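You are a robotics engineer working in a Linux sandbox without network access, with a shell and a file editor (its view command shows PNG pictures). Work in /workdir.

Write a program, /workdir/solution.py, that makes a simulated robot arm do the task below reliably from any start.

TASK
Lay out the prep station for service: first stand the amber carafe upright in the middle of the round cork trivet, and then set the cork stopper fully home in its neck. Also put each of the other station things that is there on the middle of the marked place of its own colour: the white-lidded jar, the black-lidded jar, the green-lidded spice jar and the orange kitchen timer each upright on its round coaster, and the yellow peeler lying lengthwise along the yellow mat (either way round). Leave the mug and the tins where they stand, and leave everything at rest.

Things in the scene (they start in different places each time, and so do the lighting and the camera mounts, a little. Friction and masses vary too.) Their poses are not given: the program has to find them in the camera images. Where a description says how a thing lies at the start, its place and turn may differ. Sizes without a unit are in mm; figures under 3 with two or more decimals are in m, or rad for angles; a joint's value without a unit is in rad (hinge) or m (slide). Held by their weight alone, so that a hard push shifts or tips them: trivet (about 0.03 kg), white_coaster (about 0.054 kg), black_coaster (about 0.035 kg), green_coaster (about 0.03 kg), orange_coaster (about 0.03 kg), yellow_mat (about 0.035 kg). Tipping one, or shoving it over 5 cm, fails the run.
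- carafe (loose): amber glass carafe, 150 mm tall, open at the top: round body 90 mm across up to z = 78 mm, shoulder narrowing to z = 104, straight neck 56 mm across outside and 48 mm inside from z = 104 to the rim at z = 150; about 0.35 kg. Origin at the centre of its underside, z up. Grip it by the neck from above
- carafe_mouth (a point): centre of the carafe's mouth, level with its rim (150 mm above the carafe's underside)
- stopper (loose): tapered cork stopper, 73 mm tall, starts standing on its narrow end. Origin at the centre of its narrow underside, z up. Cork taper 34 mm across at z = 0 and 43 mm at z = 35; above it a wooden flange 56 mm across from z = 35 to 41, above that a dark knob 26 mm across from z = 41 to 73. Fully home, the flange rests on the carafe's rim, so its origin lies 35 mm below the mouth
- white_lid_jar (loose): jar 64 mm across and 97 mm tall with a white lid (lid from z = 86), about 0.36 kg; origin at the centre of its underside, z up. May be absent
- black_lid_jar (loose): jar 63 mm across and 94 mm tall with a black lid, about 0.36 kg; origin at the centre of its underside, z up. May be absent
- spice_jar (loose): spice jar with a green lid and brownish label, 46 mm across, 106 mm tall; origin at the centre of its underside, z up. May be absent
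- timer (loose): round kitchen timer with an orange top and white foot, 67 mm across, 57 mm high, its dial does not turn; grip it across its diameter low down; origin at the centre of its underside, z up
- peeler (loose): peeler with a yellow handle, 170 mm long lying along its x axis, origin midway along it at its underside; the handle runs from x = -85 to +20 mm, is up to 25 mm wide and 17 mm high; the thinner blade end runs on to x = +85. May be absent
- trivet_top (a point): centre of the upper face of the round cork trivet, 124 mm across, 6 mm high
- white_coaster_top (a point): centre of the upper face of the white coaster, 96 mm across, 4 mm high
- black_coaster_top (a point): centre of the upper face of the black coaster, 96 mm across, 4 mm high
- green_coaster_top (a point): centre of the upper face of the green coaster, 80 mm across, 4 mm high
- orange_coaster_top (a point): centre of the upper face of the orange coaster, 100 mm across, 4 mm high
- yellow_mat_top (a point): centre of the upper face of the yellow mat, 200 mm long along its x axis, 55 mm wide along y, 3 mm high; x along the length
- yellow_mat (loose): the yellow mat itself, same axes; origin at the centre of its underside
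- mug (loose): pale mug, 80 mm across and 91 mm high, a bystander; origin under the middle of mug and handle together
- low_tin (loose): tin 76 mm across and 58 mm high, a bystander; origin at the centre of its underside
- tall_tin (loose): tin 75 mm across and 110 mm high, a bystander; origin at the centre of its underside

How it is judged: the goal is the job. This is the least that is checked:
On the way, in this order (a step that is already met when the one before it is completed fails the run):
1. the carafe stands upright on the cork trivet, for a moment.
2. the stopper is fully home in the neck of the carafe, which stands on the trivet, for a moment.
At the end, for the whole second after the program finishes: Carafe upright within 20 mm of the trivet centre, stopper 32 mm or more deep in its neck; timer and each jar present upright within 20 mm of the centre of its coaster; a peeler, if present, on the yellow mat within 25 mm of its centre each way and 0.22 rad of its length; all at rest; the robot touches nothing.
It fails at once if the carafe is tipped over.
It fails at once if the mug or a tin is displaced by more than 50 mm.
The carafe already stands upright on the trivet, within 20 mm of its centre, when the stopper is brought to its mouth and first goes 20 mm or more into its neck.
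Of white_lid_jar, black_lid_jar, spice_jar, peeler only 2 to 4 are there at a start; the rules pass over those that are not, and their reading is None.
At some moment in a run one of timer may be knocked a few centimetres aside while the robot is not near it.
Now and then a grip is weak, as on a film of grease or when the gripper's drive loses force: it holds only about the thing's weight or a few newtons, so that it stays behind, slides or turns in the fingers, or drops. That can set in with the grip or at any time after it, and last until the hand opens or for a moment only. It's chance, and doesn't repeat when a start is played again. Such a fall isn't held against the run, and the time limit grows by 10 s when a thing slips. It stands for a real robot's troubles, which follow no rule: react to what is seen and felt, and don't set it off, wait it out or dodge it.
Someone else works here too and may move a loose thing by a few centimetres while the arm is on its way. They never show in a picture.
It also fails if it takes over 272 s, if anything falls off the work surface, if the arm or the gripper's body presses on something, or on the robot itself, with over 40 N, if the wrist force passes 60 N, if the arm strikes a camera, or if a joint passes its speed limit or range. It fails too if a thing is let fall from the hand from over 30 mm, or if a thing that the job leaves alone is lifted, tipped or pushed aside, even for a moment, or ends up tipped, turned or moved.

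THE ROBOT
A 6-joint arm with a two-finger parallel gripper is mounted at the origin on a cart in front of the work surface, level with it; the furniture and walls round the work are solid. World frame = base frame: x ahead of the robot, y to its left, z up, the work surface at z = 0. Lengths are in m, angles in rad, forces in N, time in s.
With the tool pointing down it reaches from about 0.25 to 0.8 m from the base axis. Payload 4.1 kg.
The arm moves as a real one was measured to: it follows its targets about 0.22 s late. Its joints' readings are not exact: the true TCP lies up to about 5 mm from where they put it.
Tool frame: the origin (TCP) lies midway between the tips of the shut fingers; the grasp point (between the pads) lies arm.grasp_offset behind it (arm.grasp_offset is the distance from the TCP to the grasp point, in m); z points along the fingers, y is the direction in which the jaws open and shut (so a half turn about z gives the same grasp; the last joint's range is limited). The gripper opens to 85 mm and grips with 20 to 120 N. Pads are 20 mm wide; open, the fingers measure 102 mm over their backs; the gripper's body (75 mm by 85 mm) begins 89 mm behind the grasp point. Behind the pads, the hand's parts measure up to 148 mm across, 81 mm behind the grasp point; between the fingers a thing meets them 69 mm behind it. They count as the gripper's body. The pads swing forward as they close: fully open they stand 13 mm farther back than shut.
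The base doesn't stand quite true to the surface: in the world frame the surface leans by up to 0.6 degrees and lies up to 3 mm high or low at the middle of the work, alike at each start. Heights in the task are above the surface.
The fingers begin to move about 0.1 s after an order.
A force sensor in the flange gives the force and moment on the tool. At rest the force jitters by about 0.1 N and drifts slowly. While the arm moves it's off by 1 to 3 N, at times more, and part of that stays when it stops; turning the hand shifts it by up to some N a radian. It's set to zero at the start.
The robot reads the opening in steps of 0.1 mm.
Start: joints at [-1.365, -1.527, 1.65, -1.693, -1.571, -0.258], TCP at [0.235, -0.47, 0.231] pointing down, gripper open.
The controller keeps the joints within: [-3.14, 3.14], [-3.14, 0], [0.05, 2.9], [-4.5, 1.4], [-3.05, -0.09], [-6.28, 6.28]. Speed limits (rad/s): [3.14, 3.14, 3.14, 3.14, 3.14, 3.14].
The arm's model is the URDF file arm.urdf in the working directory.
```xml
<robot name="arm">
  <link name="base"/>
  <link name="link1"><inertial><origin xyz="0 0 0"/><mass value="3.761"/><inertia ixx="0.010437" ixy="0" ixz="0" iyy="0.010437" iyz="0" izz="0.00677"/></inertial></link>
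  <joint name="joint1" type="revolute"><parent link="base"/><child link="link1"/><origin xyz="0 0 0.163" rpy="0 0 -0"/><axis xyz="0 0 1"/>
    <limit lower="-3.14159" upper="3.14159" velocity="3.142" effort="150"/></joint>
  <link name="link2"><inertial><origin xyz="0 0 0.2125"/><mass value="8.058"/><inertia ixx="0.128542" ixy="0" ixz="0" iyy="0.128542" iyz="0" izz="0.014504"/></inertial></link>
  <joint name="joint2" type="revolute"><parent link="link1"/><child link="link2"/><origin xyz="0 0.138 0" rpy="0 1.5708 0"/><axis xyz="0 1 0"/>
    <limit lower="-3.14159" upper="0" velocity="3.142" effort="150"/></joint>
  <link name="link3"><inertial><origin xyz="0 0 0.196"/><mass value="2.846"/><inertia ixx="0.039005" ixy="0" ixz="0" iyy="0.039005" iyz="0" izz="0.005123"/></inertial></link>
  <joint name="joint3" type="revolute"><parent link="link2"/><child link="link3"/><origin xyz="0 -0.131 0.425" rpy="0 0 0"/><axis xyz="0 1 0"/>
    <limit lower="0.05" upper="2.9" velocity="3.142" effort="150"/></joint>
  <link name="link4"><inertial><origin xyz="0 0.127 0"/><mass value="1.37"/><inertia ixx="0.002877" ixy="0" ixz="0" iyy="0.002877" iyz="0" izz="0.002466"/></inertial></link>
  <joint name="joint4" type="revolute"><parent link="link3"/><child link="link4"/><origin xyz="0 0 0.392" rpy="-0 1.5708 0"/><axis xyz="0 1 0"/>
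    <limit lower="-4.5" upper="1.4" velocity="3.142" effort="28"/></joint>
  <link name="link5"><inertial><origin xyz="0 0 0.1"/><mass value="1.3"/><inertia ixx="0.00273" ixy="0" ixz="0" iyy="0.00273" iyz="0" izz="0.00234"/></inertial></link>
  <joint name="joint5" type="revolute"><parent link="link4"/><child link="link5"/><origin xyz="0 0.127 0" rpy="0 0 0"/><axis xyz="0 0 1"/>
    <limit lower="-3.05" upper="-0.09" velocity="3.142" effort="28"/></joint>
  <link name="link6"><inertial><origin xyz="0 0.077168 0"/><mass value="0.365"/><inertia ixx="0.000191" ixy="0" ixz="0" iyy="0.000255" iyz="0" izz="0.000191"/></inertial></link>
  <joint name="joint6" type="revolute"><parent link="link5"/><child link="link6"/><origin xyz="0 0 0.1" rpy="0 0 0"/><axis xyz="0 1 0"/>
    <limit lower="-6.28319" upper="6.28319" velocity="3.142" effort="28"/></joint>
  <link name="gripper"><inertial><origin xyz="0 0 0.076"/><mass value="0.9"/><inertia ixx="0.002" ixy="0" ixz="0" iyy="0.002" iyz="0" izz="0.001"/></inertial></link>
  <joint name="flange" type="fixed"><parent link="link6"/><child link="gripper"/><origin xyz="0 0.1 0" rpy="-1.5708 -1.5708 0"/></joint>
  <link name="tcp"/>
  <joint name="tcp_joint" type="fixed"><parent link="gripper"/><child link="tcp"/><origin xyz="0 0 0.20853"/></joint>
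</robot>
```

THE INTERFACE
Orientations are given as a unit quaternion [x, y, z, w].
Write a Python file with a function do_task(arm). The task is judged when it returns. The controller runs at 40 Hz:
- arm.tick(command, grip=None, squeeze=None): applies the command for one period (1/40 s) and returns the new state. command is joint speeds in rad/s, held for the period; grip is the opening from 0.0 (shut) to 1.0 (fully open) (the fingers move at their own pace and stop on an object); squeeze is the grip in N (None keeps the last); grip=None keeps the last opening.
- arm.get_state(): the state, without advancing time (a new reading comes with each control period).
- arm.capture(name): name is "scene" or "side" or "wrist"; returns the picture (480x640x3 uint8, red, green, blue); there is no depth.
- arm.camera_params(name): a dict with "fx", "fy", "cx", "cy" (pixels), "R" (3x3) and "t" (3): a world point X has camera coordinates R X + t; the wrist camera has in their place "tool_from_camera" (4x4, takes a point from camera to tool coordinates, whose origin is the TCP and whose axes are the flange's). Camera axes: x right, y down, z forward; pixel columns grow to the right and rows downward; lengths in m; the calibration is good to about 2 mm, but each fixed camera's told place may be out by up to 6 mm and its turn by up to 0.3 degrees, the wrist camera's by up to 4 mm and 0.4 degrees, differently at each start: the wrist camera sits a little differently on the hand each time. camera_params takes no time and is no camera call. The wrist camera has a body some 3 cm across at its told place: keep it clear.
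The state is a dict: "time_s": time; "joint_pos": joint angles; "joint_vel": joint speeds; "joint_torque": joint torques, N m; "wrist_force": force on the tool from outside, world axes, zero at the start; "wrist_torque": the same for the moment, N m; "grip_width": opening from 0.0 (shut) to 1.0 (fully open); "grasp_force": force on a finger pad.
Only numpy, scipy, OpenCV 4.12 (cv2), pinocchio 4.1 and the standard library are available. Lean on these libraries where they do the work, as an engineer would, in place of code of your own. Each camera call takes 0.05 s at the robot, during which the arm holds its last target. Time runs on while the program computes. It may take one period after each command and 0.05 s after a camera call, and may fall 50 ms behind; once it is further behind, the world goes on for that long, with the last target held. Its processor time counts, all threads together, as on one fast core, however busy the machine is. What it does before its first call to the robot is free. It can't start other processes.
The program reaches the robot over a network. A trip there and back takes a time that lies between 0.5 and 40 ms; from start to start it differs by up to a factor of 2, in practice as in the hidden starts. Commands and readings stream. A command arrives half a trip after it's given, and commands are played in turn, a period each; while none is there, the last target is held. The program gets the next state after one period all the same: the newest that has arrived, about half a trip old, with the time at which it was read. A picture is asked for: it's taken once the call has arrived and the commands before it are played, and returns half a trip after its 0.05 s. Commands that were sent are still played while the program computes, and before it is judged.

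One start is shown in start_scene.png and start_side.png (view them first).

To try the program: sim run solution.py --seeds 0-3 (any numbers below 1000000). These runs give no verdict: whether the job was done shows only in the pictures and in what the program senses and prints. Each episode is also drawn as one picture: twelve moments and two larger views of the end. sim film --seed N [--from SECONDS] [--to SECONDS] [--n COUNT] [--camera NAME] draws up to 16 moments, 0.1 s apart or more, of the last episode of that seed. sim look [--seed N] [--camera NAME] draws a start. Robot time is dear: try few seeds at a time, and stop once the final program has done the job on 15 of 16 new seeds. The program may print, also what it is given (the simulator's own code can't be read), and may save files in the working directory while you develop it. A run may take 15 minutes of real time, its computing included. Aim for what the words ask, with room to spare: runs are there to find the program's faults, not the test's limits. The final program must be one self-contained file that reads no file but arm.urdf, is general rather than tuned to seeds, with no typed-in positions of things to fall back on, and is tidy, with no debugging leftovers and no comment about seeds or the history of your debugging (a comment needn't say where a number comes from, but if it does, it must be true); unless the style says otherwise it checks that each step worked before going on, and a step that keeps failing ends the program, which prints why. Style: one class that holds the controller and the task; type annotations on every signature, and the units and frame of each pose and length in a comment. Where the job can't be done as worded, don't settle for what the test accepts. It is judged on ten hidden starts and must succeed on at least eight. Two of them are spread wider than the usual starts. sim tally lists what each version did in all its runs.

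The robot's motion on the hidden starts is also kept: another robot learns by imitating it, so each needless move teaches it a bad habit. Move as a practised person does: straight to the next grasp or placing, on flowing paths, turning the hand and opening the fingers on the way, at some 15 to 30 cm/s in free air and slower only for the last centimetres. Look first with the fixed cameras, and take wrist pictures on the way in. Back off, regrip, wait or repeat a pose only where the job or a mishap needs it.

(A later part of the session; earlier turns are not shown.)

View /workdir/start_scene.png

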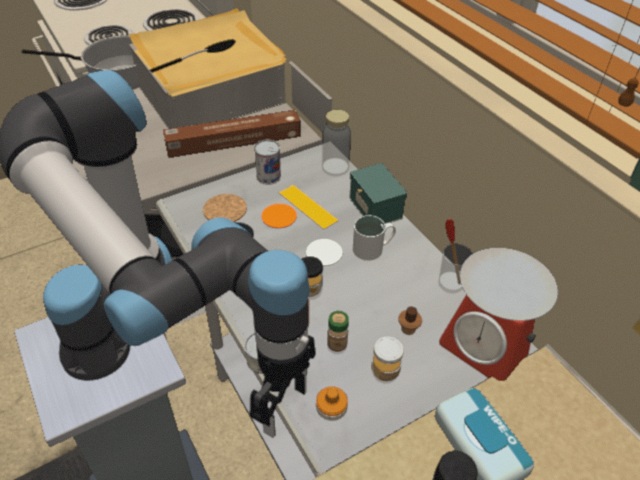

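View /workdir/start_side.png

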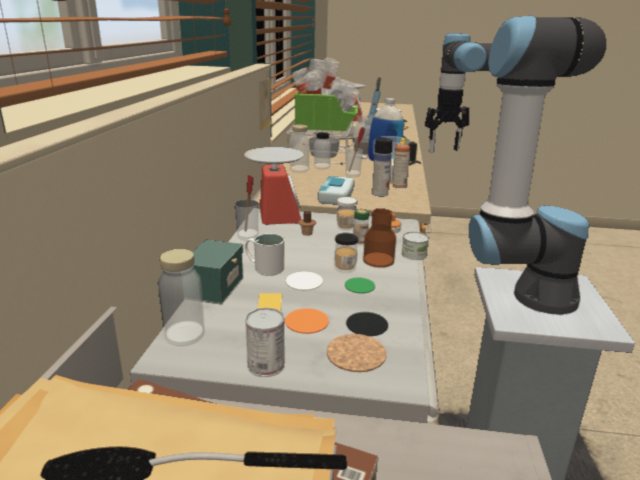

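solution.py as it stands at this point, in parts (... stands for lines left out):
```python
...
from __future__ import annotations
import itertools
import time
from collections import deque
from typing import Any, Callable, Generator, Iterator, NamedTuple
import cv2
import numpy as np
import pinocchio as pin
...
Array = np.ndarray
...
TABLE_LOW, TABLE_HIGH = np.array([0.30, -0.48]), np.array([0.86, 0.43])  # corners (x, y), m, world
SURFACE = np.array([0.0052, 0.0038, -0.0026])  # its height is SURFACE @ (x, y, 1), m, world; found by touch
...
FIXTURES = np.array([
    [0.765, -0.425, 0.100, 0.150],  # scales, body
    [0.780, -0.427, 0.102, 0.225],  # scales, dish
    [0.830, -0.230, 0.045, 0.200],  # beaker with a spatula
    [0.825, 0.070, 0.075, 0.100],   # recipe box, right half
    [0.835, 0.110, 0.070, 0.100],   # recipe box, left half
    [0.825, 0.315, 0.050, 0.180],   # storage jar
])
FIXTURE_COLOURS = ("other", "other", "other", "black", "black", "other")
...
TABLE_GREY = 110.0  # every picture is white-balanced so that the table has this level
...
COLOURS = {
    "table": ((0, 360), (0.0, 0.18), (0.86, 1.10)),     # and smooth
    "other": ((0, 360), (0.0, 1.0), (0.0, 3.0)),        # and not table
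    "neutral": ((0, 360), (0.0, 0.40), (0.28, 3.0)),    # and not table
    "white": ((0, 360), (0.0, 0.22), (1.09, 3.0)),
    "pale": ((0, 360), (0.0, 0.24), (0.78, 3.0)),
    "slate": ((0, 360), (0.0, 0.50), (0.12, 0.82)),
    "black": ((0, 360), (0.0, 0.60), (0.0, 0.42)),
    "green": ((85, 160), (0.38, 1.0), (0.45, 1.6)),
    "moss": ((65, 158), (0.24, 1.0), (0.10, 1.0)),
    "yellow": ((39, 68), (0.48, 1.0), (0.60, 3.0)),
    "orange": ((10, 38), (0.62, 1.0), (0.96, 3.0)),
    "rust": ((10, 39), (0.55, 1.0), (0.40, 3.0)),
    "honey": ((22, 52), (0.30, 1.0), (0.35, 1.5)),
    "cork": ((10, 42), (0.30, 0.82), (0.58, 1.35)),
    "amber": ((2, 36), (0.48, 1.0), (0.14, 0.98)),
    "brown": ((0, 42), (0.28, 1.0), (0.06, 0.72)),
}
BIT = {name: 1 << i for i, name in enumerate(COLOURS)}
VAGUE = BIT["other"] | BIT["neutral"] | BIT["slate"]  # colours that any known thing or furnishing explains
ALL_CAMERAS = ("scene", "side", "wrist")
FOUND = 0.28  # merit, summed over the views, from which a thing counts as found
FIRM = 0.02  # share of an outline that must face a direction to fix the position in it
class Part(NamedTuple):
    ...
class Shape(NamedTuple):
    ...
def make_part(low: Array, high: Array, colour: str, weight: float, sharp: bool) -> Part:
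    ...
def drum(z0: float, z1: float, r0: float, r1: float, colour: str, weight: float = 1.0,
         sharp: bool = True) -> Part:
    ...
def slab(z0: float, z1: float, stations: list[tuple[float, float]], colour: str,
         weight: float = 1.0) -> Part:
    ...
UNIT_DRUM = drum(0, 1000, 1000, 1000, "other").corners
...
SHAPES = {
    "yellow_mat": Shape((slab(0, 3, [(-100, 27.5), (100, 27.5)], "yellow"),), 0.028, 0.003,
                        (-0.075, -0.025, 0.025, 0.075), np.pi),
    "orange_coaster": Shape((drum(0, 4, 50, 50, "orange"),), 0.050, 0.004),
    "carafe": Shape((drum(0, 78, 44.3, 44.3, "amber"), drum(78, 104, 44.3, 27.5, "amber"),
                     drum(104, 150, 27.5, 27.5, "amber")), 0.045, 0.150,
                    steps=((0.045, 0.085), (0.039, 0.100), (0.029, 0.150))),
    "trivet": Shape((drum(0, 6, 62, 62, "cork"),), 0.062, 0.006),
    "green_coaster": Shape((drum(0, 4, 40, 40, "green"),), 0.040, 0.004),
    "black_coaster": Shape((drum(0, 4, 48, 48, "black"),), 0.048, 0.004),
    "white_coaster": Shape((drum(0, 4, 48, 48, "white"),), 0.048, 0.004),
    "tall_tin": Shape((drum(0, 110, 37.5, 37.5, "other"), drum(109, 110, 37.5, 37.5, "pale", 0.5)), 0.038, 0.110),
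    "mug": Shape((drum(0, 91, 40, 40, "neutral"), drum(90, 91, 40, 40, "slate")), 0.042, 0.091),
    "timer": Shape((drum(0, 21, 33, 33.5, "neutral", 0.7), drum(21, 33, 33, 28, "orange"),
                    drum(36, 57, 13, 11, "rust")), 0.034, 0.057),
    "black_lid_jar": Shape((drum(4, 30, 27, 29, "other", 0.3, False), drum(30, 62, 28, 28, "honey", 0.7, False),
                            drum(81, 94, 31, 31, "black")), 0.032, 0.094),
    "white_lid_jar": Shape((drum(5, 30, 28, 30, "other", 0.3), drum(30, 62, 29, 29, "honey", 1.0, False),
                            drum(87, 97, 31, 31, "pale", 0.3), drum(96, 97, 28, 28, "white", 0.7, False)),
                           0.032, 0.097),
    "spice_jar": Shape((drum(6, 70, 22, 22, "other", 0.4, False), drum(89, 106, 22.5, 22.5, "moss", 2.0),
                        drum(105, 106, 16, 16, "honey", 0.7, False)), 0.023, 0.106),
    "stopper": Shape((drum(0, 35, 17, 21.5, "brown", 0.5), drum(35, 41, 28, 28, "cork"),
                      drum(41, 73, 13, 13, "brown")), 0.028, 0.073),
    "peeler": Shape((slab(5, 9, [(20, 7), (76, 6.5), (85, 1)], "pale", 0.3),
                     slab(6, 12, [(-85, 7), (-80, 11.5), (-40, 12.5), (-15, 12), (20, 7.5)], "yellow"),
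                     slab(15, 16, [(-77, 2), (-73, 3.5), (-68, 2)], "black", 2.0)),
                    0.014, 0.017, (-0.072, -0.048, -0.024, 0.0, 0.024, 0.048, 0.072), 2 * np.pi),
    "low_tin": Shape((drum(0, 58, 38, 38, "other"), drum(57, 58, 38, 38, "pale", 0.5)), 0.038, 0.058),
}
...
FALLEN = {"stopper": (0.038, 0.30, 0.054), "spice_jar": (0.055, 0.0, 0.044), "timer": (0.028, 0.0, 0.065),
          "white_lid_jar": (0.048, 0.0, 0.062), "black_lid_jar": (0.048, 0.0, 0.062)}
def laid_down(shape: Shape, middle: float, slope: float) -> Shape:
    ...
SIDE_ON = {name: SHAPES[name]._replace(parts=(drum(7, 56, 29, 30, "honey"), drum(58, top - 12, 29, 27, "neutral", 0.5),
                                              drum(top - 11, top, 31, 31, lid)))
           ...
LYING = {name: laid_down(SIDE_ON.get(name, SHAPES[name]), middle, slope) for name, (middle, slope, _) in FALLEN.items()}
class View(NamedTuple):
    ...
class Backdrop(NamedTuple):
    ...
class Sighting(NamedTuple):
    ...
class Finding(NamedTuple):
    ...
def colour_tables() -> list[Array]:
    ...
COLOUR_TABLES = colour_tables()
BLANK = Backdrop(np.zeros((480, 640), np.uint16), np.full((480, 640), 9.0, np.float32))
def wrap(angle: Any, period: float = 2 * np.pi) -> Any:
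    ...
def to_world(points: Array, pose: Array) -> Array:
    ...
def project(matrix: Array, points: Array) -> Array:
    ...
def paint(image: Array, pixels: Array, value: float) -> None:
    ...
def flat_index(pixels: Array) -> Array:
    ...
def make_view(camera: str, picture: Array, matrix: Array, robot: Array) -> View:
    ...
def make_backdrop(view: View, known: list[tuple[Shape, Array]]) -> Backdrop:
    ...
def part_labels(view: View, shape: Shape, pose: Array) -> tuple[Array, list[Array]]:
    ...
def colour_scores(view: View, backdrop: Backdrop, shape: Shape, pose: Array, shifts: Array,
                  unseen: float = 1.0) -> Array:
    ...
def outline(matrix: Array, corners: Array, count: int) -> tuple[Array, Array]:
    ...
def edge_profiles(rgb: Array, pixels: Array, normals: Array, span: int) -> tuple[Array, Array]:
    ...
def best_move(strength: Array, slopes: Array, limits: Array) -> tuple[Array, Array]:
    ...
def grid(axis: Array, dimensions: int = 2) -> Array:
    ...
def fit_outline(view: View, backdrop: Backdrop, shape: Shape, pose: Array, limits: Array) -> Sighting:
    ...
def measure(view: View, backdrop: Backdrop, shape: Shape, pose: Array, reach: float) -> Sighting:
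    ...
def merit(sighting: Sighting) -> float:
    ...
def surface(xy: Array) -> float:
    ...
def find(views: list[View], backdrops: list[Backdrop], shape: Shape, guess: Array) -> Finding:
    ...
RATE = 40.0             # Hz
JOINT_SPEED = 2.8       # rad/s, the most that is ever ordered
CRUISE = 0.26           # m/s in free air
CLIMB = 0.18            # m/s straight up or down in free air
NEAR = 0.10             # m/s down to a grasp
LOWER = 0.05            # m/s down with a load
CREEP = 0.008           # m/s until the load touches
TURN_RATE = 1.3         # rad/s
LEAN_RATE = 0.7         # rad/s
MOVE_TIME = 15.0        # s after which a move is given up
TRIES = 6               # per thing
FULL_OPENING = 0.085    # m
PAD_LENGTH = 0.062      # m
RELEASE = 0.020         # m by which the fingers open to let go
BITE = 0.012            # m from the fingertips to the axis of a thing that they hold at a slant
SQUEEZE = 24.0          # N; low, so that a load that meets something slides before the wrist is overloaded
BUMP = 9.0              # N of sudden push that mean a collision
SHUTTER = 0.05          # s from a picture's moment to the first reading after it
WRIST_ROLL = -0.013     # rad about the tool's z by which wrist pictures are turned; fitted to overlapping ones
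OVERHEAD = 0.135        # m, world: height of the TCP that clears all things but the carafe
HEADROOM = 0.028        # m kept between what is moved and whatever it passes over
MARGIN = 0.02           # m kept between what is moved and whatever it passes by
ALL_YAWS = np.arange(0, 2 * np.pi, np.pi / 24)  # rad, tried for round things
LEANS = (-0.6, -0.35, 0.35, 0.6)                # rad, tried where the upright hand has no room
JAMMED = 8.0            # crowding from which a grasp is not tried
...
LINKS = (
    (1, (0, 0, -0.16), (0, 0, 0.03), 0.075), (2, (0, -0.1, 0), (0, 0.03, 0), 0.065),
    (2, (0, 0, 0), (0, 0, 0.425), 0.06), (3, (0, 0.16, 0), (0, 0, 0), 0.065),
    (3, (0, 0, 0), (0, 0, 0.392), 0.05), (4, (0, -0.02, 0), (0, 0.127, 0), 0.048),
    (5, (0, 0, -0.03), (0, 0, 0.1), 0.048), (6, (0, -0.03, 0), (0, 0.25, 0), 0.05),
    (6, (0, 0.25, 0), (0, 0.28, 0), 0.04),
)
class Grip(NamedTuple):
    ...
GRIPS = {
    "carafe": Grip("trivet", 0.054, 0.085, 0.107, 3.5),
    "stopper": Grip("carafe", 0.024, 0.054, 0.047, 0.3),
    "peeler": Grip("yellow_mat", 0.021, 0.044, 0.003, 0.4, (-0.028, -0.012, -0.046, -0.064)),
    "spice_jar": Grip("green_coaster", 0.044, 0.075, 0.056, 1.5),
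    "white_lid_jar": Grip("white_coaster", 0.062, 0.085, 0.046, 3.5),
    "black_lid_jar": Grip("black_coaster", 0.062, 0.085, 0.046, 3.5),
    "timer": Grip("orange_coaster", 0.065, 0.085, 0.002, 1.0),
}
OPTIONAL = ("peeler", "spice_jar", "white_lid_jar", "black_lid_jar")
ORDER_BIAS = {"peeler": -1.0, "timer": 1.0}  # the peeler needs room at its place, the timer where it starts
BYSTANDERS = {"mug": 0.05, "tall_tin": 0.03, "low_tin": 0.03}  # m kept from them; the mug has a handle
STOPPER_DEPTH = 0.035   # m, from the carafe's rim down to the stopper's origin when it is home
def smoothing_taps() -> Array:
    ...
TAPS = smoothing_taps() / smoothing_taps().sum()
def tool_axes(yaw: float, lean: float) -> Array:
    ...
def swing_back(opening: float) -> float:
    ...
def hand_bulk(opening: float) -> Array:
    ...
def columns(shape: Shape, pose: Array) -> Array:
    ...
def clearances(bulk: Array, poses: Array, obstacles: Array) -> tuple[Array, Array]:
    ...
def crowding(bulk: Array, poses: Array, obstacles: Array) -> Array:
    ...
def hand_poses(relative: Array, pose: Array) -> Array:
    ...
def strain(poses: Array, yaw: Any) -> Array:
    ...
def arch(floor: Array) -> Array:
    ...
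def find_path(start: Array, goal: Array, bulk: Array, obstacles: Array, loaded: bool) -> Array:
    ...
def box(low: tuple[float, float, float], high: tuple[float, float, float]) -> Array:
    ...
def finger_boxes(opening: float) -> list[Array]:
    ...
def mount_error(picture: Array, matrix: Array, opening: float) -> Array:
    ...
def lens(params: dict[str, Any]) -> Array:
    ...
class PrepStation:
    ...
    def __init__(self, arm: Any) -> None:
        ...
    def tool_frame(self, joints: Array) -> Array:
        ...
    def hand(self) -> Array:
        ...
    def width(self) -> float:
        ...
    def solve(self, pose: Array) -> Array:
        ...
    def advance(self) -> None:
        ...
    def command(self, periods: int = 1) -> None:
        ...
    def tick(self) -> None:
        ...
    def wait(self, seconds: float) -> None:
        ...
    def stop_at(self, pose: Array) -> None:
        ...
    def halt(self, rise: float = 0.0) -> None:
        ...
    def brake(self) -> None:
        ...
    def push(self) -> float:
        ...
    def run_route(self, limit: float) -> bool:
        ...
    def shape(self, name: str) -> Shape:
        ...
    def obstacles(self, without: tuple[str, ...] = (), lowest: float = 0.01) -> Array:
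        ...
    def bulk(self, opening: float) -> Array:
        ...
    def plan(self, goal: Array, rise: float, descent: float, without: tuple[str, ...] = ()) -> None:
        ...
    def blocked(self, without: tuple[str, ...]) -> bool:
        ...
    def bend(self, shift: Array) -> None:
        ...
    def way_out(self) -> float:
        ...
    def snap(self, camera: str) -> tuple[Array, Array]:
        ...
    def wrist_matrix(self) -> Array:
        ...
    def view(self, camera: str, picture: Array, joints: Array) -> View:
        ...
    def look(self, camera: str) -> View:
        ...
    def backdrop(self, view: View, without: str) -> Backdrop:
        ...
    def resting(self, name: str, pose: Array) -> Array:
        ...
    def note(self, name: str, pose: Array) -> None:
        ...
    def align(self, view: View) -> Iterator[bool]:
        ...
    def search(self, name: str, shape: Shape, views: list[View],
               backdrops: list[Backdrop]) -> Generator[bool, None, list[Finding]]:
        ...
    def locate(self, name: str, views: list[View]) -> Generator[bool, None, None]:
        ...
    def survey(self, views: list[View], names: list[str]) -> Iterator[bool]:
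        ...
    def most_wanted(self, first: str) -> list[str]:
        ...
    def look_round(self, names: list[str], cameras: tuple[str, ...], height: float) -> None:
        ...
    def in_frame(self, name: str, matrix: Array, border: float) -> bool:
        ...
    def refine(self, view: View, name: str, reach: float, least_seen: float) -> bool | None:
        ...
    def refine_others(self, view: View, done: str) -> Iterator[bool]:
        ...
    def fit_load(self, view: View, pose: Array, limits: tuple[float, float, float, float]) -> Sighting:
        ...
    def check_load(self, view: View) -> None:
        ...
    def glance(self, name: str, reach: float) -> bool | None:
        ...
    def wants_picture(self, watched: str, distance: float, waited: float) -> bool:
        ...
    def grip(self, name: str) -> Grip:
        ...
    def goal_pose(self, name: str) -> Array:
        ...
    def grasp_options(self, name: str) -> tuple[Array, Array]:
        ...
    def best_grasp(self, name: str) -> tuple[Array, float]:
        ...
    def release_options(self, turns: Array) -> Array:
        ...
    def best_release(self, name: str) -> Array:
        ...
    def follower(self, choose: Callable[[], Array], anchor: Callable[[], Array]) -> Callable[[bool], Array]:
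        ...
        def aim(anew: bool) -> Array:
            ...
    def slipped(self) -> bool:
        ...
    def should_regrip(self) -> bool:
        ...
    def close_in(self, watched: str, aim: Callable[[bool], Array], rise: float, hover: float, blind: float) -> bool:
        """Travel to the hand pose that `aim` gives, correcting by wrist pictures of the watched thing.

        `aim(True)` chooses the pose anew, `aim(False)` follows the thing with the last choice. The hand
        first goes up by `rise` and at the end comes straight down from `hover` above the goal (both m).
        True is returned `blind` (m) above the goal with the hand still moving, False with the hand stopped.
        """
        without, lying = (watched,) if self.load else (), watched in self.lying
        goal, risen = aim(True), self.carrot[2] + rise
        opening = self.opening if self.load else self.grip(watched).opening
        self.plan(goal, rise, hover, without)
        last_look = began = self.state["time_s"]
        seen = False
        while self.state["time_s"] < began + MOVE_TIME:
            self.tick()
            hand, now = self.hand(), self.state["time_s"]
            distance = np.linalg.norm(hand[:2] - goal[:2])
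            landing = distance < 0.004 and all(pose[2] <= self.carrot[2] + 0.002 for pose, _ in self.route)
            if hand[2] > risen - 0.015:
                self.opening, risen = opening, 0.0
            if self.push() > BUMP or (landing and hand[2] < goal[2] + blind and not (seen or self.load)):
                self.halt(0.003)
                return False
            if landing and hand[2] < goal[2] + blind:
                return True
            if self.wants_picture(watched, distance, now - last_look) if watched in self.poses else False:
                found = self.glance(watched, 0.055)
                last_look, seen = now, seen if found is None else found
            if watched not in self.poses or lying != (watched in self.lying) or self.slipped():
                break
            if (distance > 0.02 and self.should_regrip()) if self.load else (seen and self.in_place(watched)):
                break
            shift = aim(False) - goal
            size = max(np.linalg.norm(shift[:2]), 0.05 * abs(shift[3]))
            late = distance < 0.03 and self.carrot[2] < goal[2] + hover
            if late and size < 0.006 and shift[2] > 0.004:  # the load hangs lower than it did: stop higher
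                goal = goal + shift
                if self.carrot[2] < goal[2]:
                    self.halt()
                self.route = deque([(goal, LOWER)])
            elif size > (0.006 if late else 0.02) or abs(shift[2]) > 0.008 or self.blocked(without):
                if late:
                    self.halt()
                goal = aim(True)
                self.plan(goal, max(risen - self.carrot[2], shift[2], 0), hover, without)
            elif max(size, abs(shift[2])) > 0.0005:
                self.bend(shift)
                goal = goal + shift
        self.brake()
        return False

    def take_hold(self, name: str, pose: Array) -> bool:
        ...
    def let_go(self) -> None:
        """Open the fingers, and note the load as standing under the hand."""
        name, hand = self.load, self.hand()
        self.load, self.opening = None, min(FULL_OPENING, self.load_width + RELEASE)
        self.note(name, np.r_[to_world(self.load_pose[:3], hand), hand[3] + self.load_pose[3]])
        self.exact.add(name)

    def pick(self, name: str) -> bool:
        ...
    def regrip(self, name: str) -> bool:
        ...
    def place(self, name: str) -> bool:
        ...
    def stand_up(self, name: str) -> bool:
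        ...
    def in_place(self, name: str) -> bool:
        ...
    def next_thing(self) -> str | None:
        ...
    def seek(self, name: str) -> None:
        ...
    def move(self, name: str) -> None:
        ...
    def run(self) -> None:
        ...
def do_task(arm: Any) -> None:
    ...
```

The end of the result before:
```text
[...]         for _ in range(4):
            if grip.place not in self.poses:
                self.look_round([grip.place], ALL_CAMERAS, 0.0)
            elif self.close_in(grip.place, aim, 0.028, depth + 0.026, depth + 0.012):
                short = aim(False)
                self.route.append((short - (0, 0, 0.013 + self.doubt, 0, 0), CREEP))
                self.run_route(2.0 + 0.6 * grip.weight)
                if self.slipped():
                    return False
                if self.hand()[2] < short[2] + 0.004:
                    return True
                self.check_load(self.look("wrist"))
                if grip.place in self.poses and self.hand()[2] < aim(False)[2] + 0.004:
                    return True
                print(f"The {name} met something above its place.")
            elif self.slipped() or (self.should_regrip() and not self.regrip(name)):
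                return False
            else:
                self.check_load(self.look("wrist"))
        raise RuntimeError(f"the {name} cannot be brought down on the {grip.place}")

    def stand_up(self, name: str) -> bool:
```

```bash
cd /workdir && python - <<'P'
p='/workdir/dev/p3_task.py'; s=open(p).read()
def rep(a,b):
    global s
    assert s.count(a)==1,a
    s=s.replace(a,b)
rep("if self.wants_picture(watched, distance, now - last_look) if watched in self.poses else False:","if watched in self.poses and self.wants_picture(watched, distance, now - last_look):")
rep('''        self.load, self.opening = None, min(FULL_OPENING, self.load_width + RELEASE)
''','''        self.load, self.opening = None, min(FULL_OPENING, self.load_width + RELEASE)
        self.survey_job = self.glance_job = None  # their pictures show the load where it no longer is
''')
open(p,'w').write(s)
P
cat dev/p1_vision.py dev/p2_robot.py dev/p3_task.py > solution.py; md5sum solution.py; sim run solution.py --seeds 200-207 | tee dev/val1.txt | sed 's/(forces smoothed.*limit)//'
```

```text
cda5fd5635d17c4578f97da53469d558  solution.py
seed 200: ran (62.18 s, 0.85 s of it while the program computed)
  peaks : {'wrist_N': 11.27, 'joint_speed': 0.5}
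  printed:
    The white_lid_jar has slid 15 mm in the fingers.
    The grip on the spice_jar is weak: gripping it again.
    Everything is in its place.
seed 201: ran (61.17 s, 0.9 s of it while the program computed)
  peaks : {'wrist_N': 10.5, 'joint_speed': 0.23}; upsets: ['timer knocked at 41.0 s']
  printed:
    Everything is in its place.
seed 202: ran (42.27 s, 0.9 s of it while the program computed)
  peaks : {'wrist_N': 10.07, 'joint_speed': 0.35}; upsets: ['timer knocked at 20.5 s']
  printed:
    Everything is in its place.
seed 203: ran (50.68 s, 0.82 s of it while the program computed)
  peaks : {'wrist_N': 10.25, 'joint_speed': 0.21}; upsets: ['carafe was moved 23 mm at 2.8 s', 'timer knocked at 24.8 s']
  printed:
    The grip on the stopper is weak: gripping it again.
    The grip on the timer is weak: gripping it again.
    Everything is in its place.
seed 204: ran (62.04 s, 0.92 s of it while the program computed)
  peaks : {'wrist_N': 12.09, 'joint_speed': 0.49}
  printed:
    Everything is in its place.
seed 205: ran (42.96 s, 0.8 s of it while the program computed)
  peaks : {'wrist_N': 8.87, 'joint_speed': 0.42}; upsets: ['carafe was moved 21 mm at 1.8 s']
  printed:
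    Everything is in its place.
seed 206: ran (60.13 s, 0.9 s of it while the program computed)
  peaks : {'wrist_N': 9.52, 'joint_speed': 0.45}; upsets: ['carafe was moved 22 mm at 2.9 s']
  printed:
    Everything is in its place.
seed 207: ran (60.88 s, 0.91 s of it while the program computed)
  peaks : {'wrist_N': 11.71, 'joint_speed': 0.48}; upsets: ['carafe was moved 16 mm at 2.1 s', 'timer knocked at 7.9 s']
  printed:
    Everything is in its place.
seed 200 drawn, picture: /workdir/pics/film_104_200.png
seed 201 drawn, picture: /workdir/pics/film_104_201.png
seed 202 drawn, picture: /workdir/pics/film_104_202.png
seed 203 drawn, picture: /workdir/pics/film_104_203.png
seed 204 drawn, picture: /workdir/pics/film_104_204.png
seed 205 drawn, picture: /workdir/pics/film_104_205.png
seed 206 drawn, picture: /workdir/pics/film_104_206.png
seed 207 drawn, picture: /workdir/pics/film_104_207.png
8 run
```

```bash
cd /workdir && sim run solution.py --seeds 208-215 | tee dev/val2.txt | sed 's/(forces smoothed.*limit)//'; cat > dev/ends.py <<'P'
import cv2,glob,sys,numpy as np
ims=[]
for s in sys.argv[2:]:
    im=cv2.imread(sorted(glob.glob(f'pics/film_*_{s}.png'))[-1])
    a=cv2.resize(im[490:660,960:1180],None,fx=2.1,fy=2.1,interpolation=cv2.INTER_CUBIC)[:350]
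    b=cv2.resize(im[830:1060,700:1030],None,fx=1.53,fy=1.53,interpolation=cv2.INTER_CUBIC)[:350]
    x=np.hstack([a,b]); cv2.putText(x,s,(5,25),0,.9,(0,0,255),2); ims.append(x)
cv2.imwrite(sys.argv[1],np.vstack([np.hstack(ims[i:i+2]) for i in range(0,len(ims),2)]))
P
python dev/ends.py pics/e1.png 200 201 202 203 204 205 206 207; python dev/ends.py pics/e2.png 208 209 210 211 212 213 214 215
```

View /workdir/pics/e1.png

View /workdir/pics/e2.png

```text
seed 208: ran (62.16 s, 0.94 s of it while the program computed)
  peaks : {'wrist_N': 15.29, 'joint_speed': 0.3}; upsets: ['timer knocked at 42.3 s']
  printed:
    Everything is in its place.
seed 209: ran (62.78 s, 0.98 s of it while the program computed)
  peaks : {'wrist_N': 15.46, 'joint_speed': 0.26}
  printed:
    Everything is in its place.
seed 210: ran (56.55 s, 0.85 s of it while the program computed)
  peaks : {'wrist_N': 12.7, 'joint_speed': 0.26}; upsets: ['carafe was moved 23 mm at 2.3 s', 'timer knocked at 19.8 s']
  printed:
    Looking again for the spice_jar.
    Looking again for the spice_jar.
    Everything is in its place.
seed 211: ran (47.15 s, 0.82 s of it while the program computed)
  peaks : {'wrist_N': 12.59, 'joint_speed': 0.25}; upsets: ['carafe was moved 22 mm at 2.7 s', 'timer knocked at 19.6 s']
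  printed:
    Everything is in its place.
seed 212: ran (60.71 s, 1.11 s of it while the program computed)
  peaks : {'wrist_N': 11.37, 'joint_speed': 0.26}
  printed:
    The grip on the stopper is weak: gripping it again.
    Everything is in its place.
seed 213: ran (62.08 s, 0.97 s of it while the program computed)
  peaks : {'wrist_N': 8.81, 'joint_speed': 0.4}
  printed:
    The grip on the carafe is weak: gripping it again.
    Everything is in its place.
seed 214: ran (47.74 s, 0.81 s of it while the program computed)
  peaks : {'wrist_N': 9.93, 'joint_speed': 0.21}; upsets: ['carafe was moved 24 mm at 2.7 s', 'timer knocked at 21.3 s']
  printed:
    Everything is in its place.
seed 215: ran (55.88 s, 0.85 s of it while the program computed)
  peaks : {'wrist_N': 9.71, 'joint_speed': 0.27}; upsets: ['carafe was moved 25 mm at 2.9 s', 'timer knocked at 39.9 s']
  printed:
    Everything is in its place.
seed 208 drawn, picture: /workdir/pics/film_112_208.png
seed 209 drawn, picture: /workdir/pics/film_112_209.png
seed 210 drawn, picture: /workdir/pics/film_112_210.png
seed 211 drawn, picture: /workdir/pics/film_112_211.png
seed 212 drawn, picture: /workdir/pics/film_112_212.png
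seed 213 drawn, picture: /workdir/pics/film_112_213.png
seed 214 drawn, picture: /workdir/pics/film_112_214.png
seed 215 drawn, picture: /workdir/pics/film_112_215.png
8 run
```

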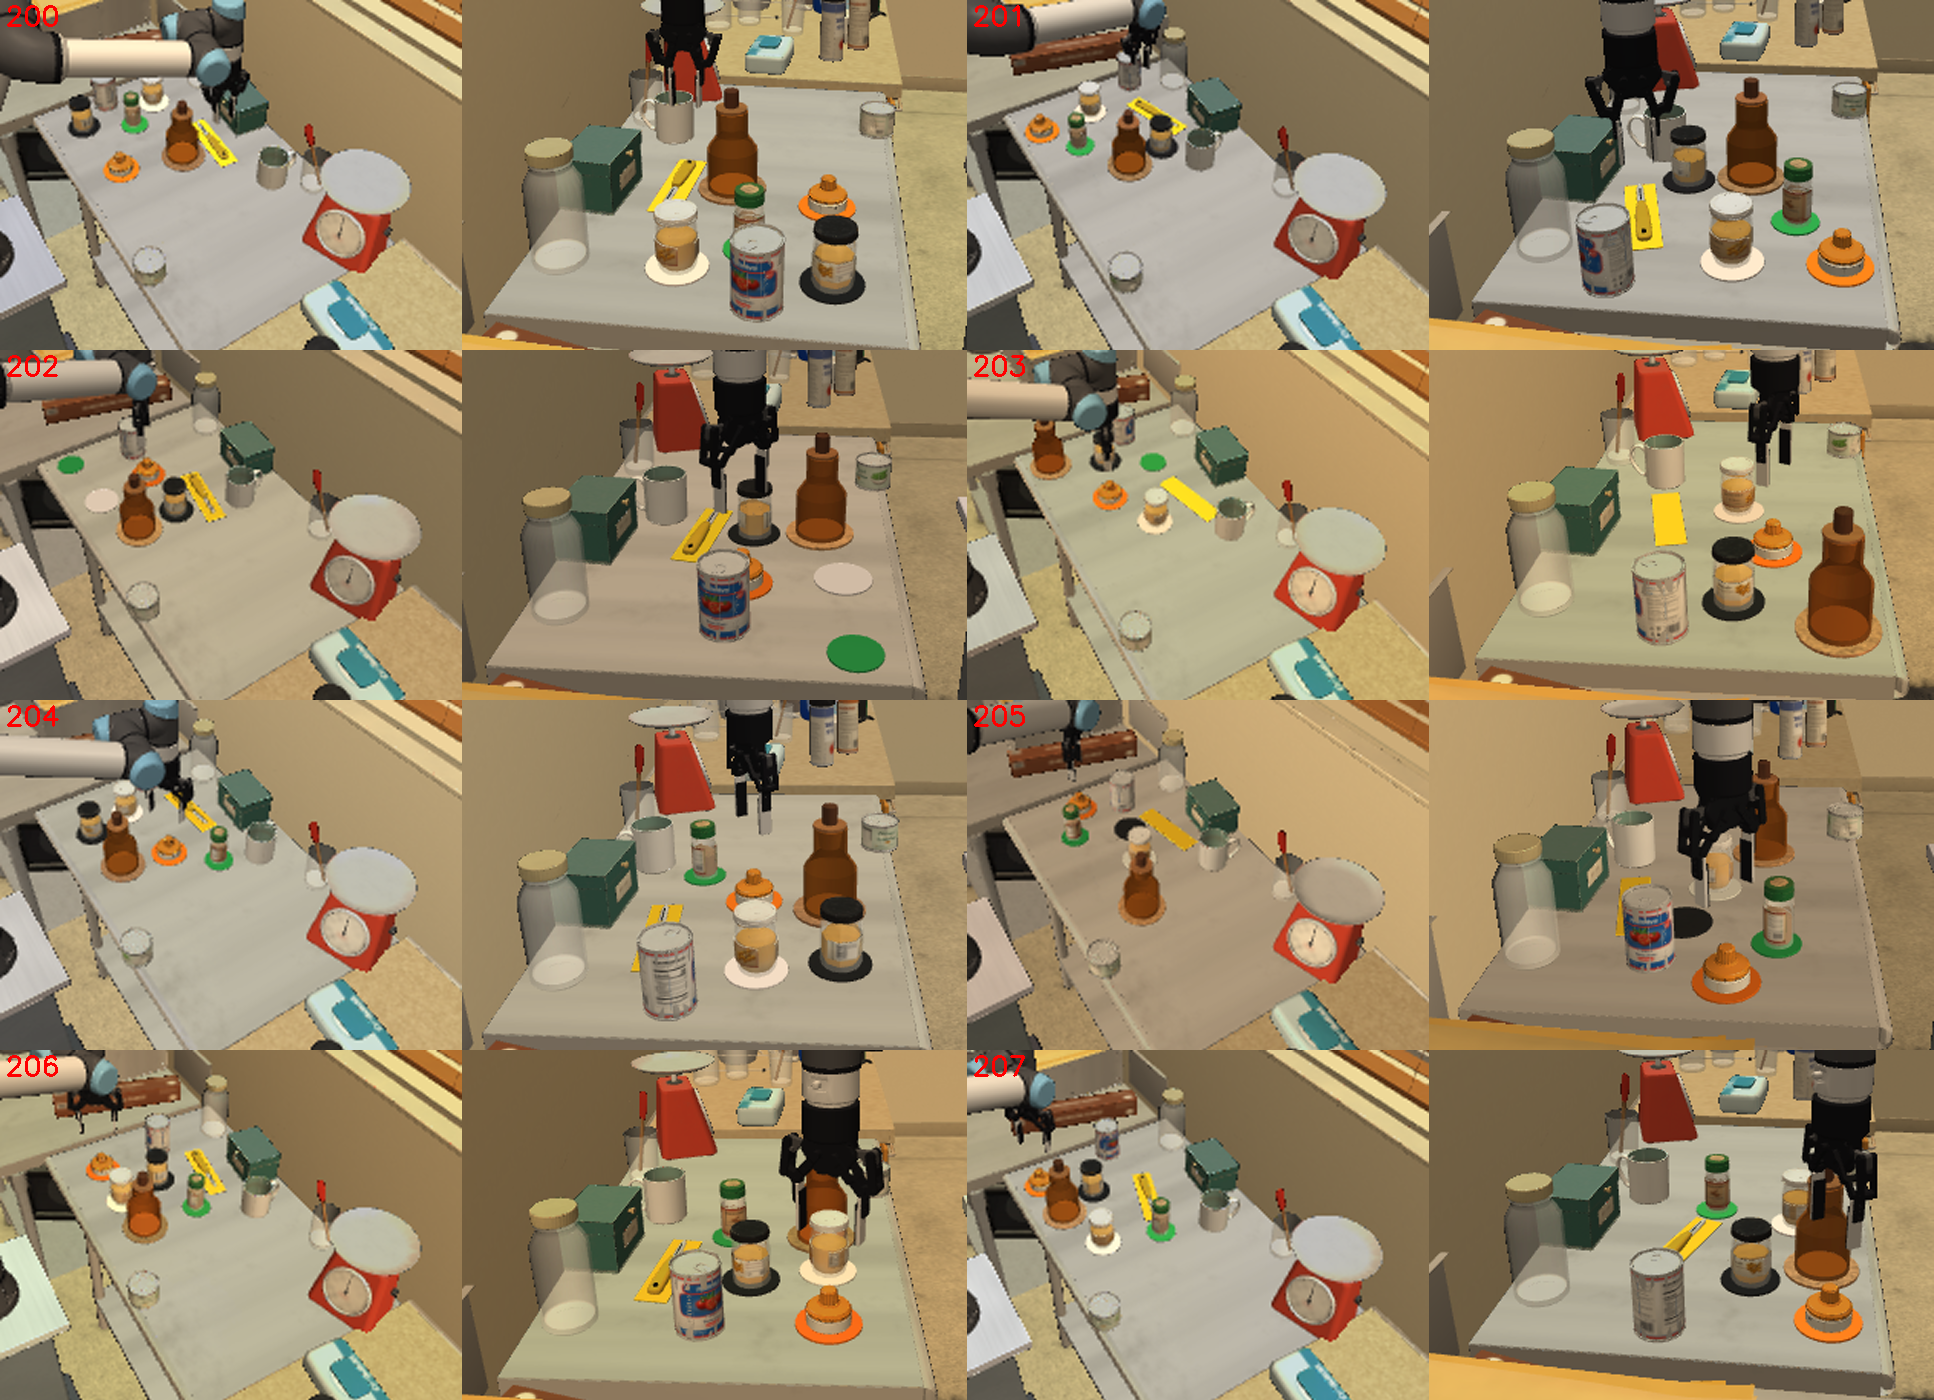

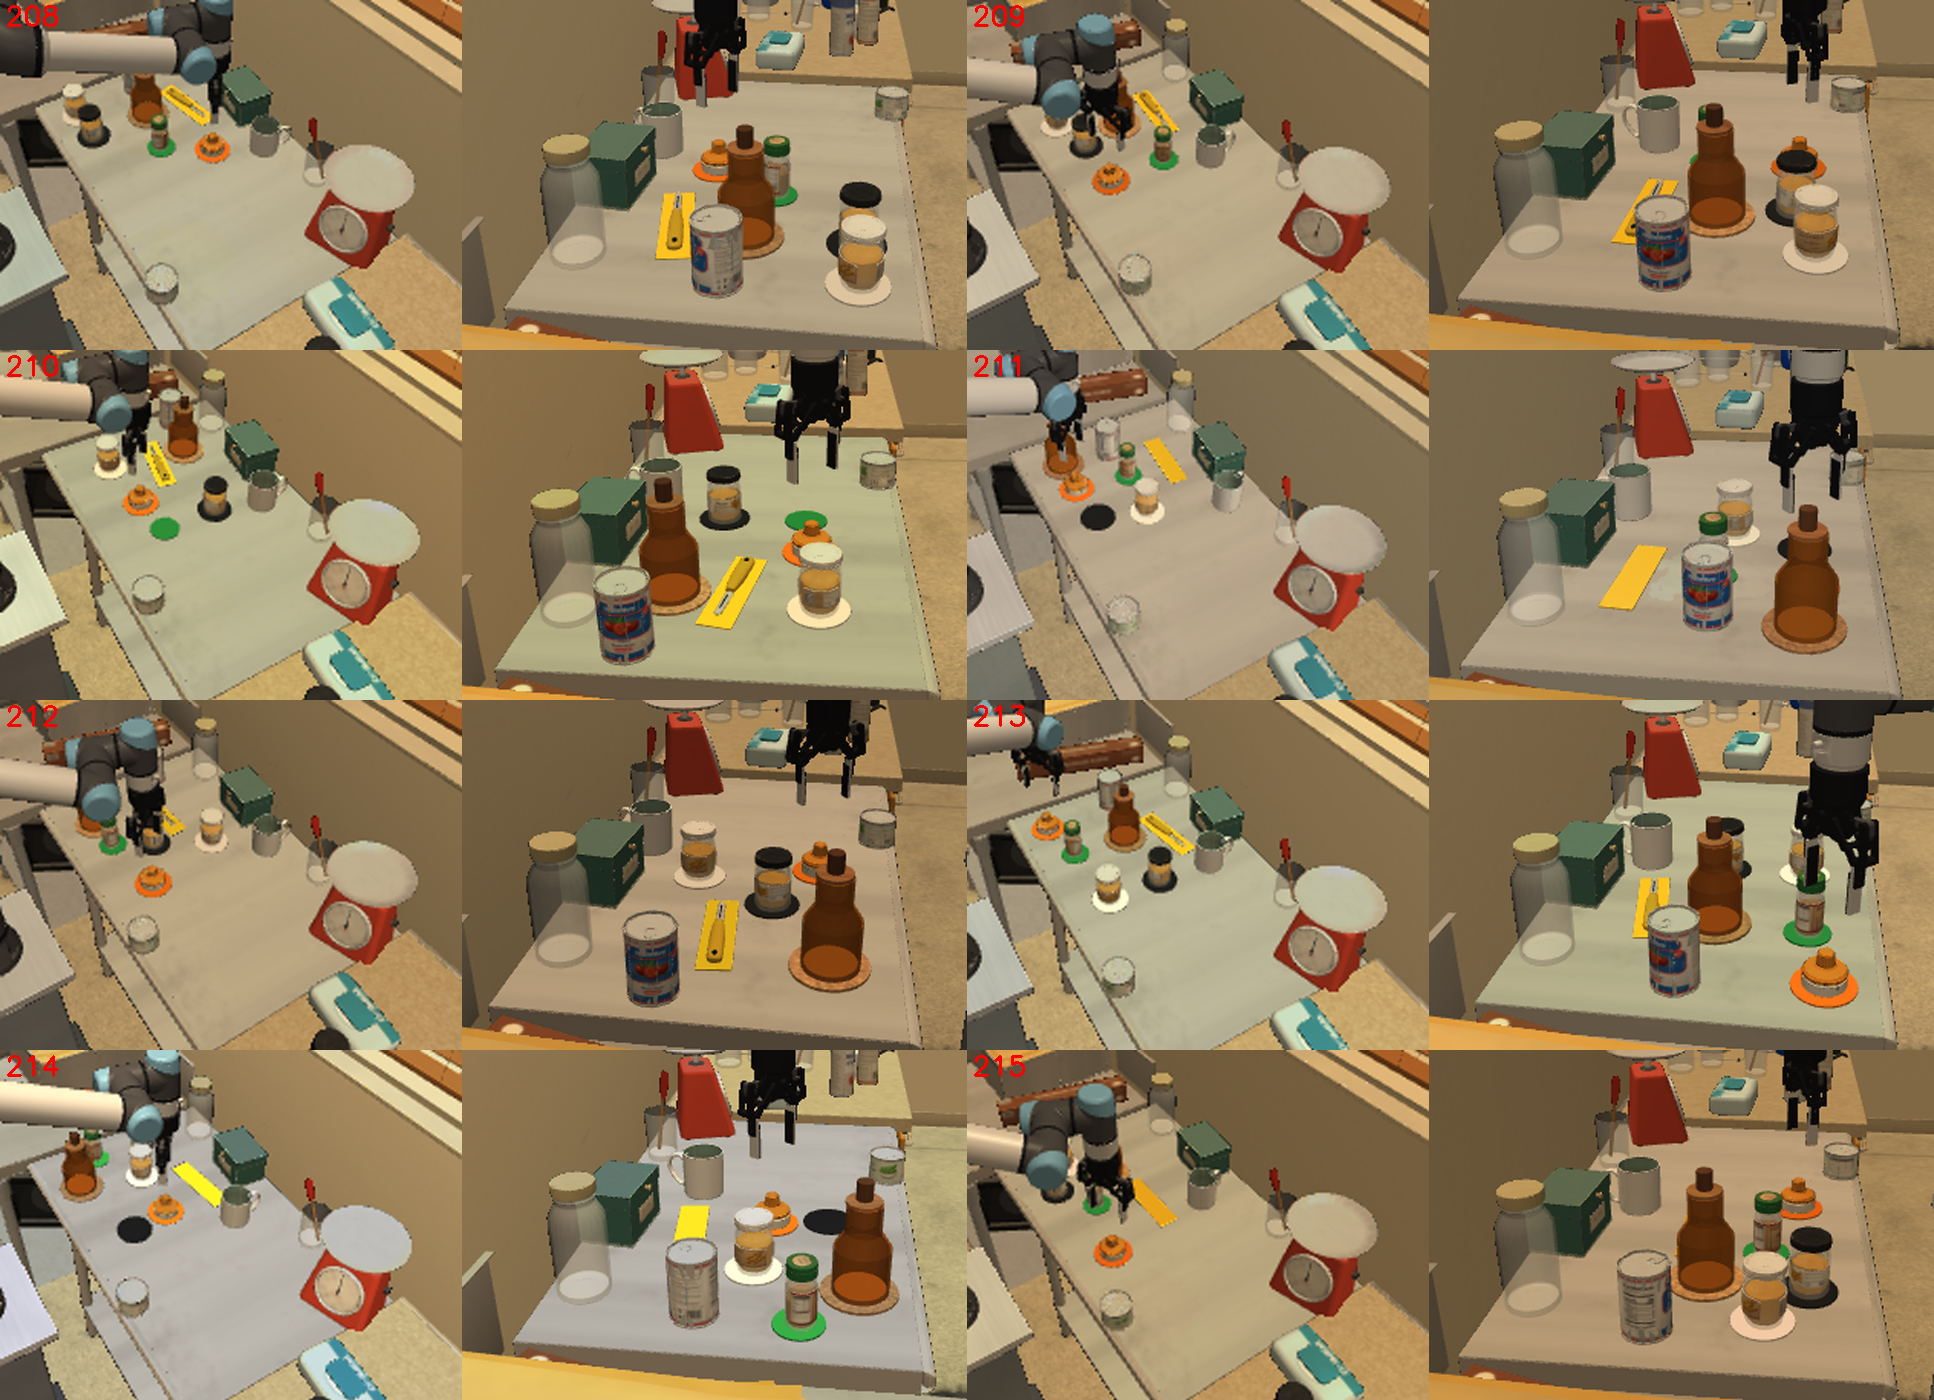

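```bash
cd /workdir && sim tally | tail -25; md5sum solution.py; grep -niE 'seed|debug|todo:|open\(' solution.py
```

View /workdir/pics/film_112_210.png

```text
versions 1-6: 56 runs
version 7, dev/logged.py: 4 runs, on seeds 0-3; peak wrist force 61 N, highest fall 0 mm, largest shift of a thing to be left alone 0 mm
version 8, dev/logged.py: 4 runs, on seeds 0,2,4-5; peak wrist force 36 N, highest fall 4 mm, largest shift of a thing to be left alone 0 mm
version 9, dev/logged.py: 4 runs, on seeds 0-1,10,17; peak wrist force 10 N, highest fall 0 mm, largest shift of a thing to be left alone 0 mm
version 10, dev/logged.py: 8 runs, on seeds 24-31; peak wrist force 28 N, highest fall 1 mm, largest shift of a thing to be left alone 14 mm
version 11, dev/logged.py: 4 runs, on seeds 27-28,30-31; peak wrist force 14 N, highest fall 0 mm, largest shift of a thing to be left alone 0 mm
version 12, dev/laid.py: 2 runs, on seeds 32-33; peak wrist force 9 N, highest fall 3 mm, largest shift of a thing to be left alone 0 mm
version 13, dev/laid.py: 2 runs, on seeds 31,33; peak wrist force 15 N, highest fall 14 mm, largest shift of a thing to be left alone 0 mm
version 14, dev/laid.py: 2 runs, on seeds 31,33; peak wrist force 59 N, highest fall 19 mm, largest shift of a thing to be left alone 0 mm
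version 15, dev/logged.py: 1 runs, on seeds 33; peak wrist force 14 N, highest fall 0 mm, largest shift of a thing to be left alone 0 mm
version 16, dev/laid.py: 1 runs, on seeds 34; peak wrist force 66 N, highest fall 0 mm, largest shift of a thing to be left alone 0 mm
version 17, dev/logged.py: 8 runs, on seeds 100-107; peak wrist force 30 N, highest fall 0 mm, largest shift of a thing to be left alone 0 mm
version 18, solution.py as it stands: 16 runs, on seeds 200-215; peak wrist force 16 N, highest fall 1 mm, largest shift of a thing to be left alone 0 mm
cda5fd5635d17c4578f97da53469d558  solution.py
1415:            if name in todo:
```

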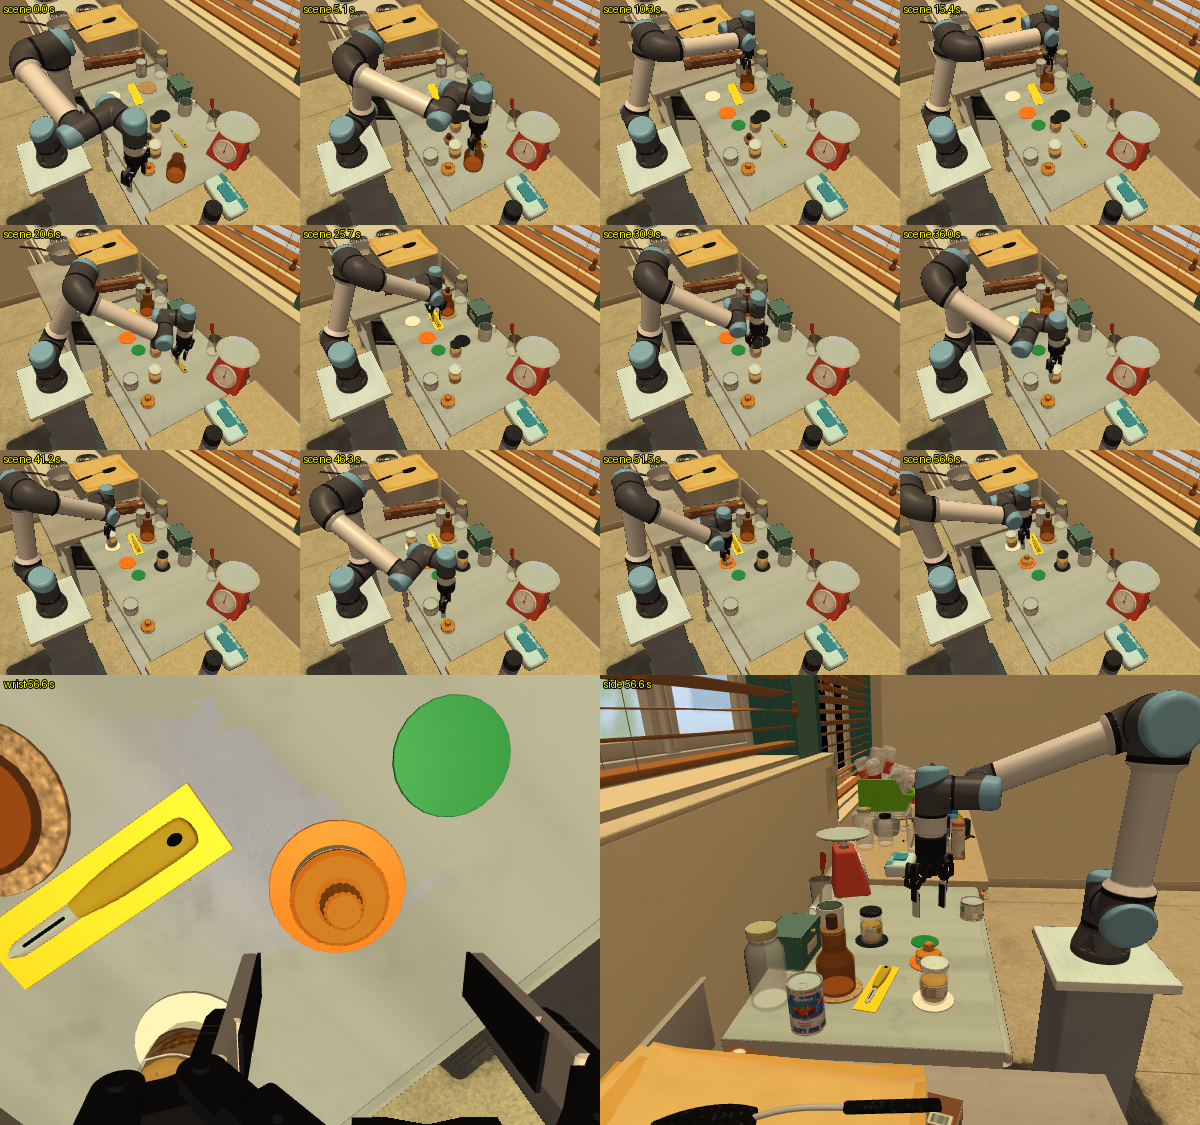

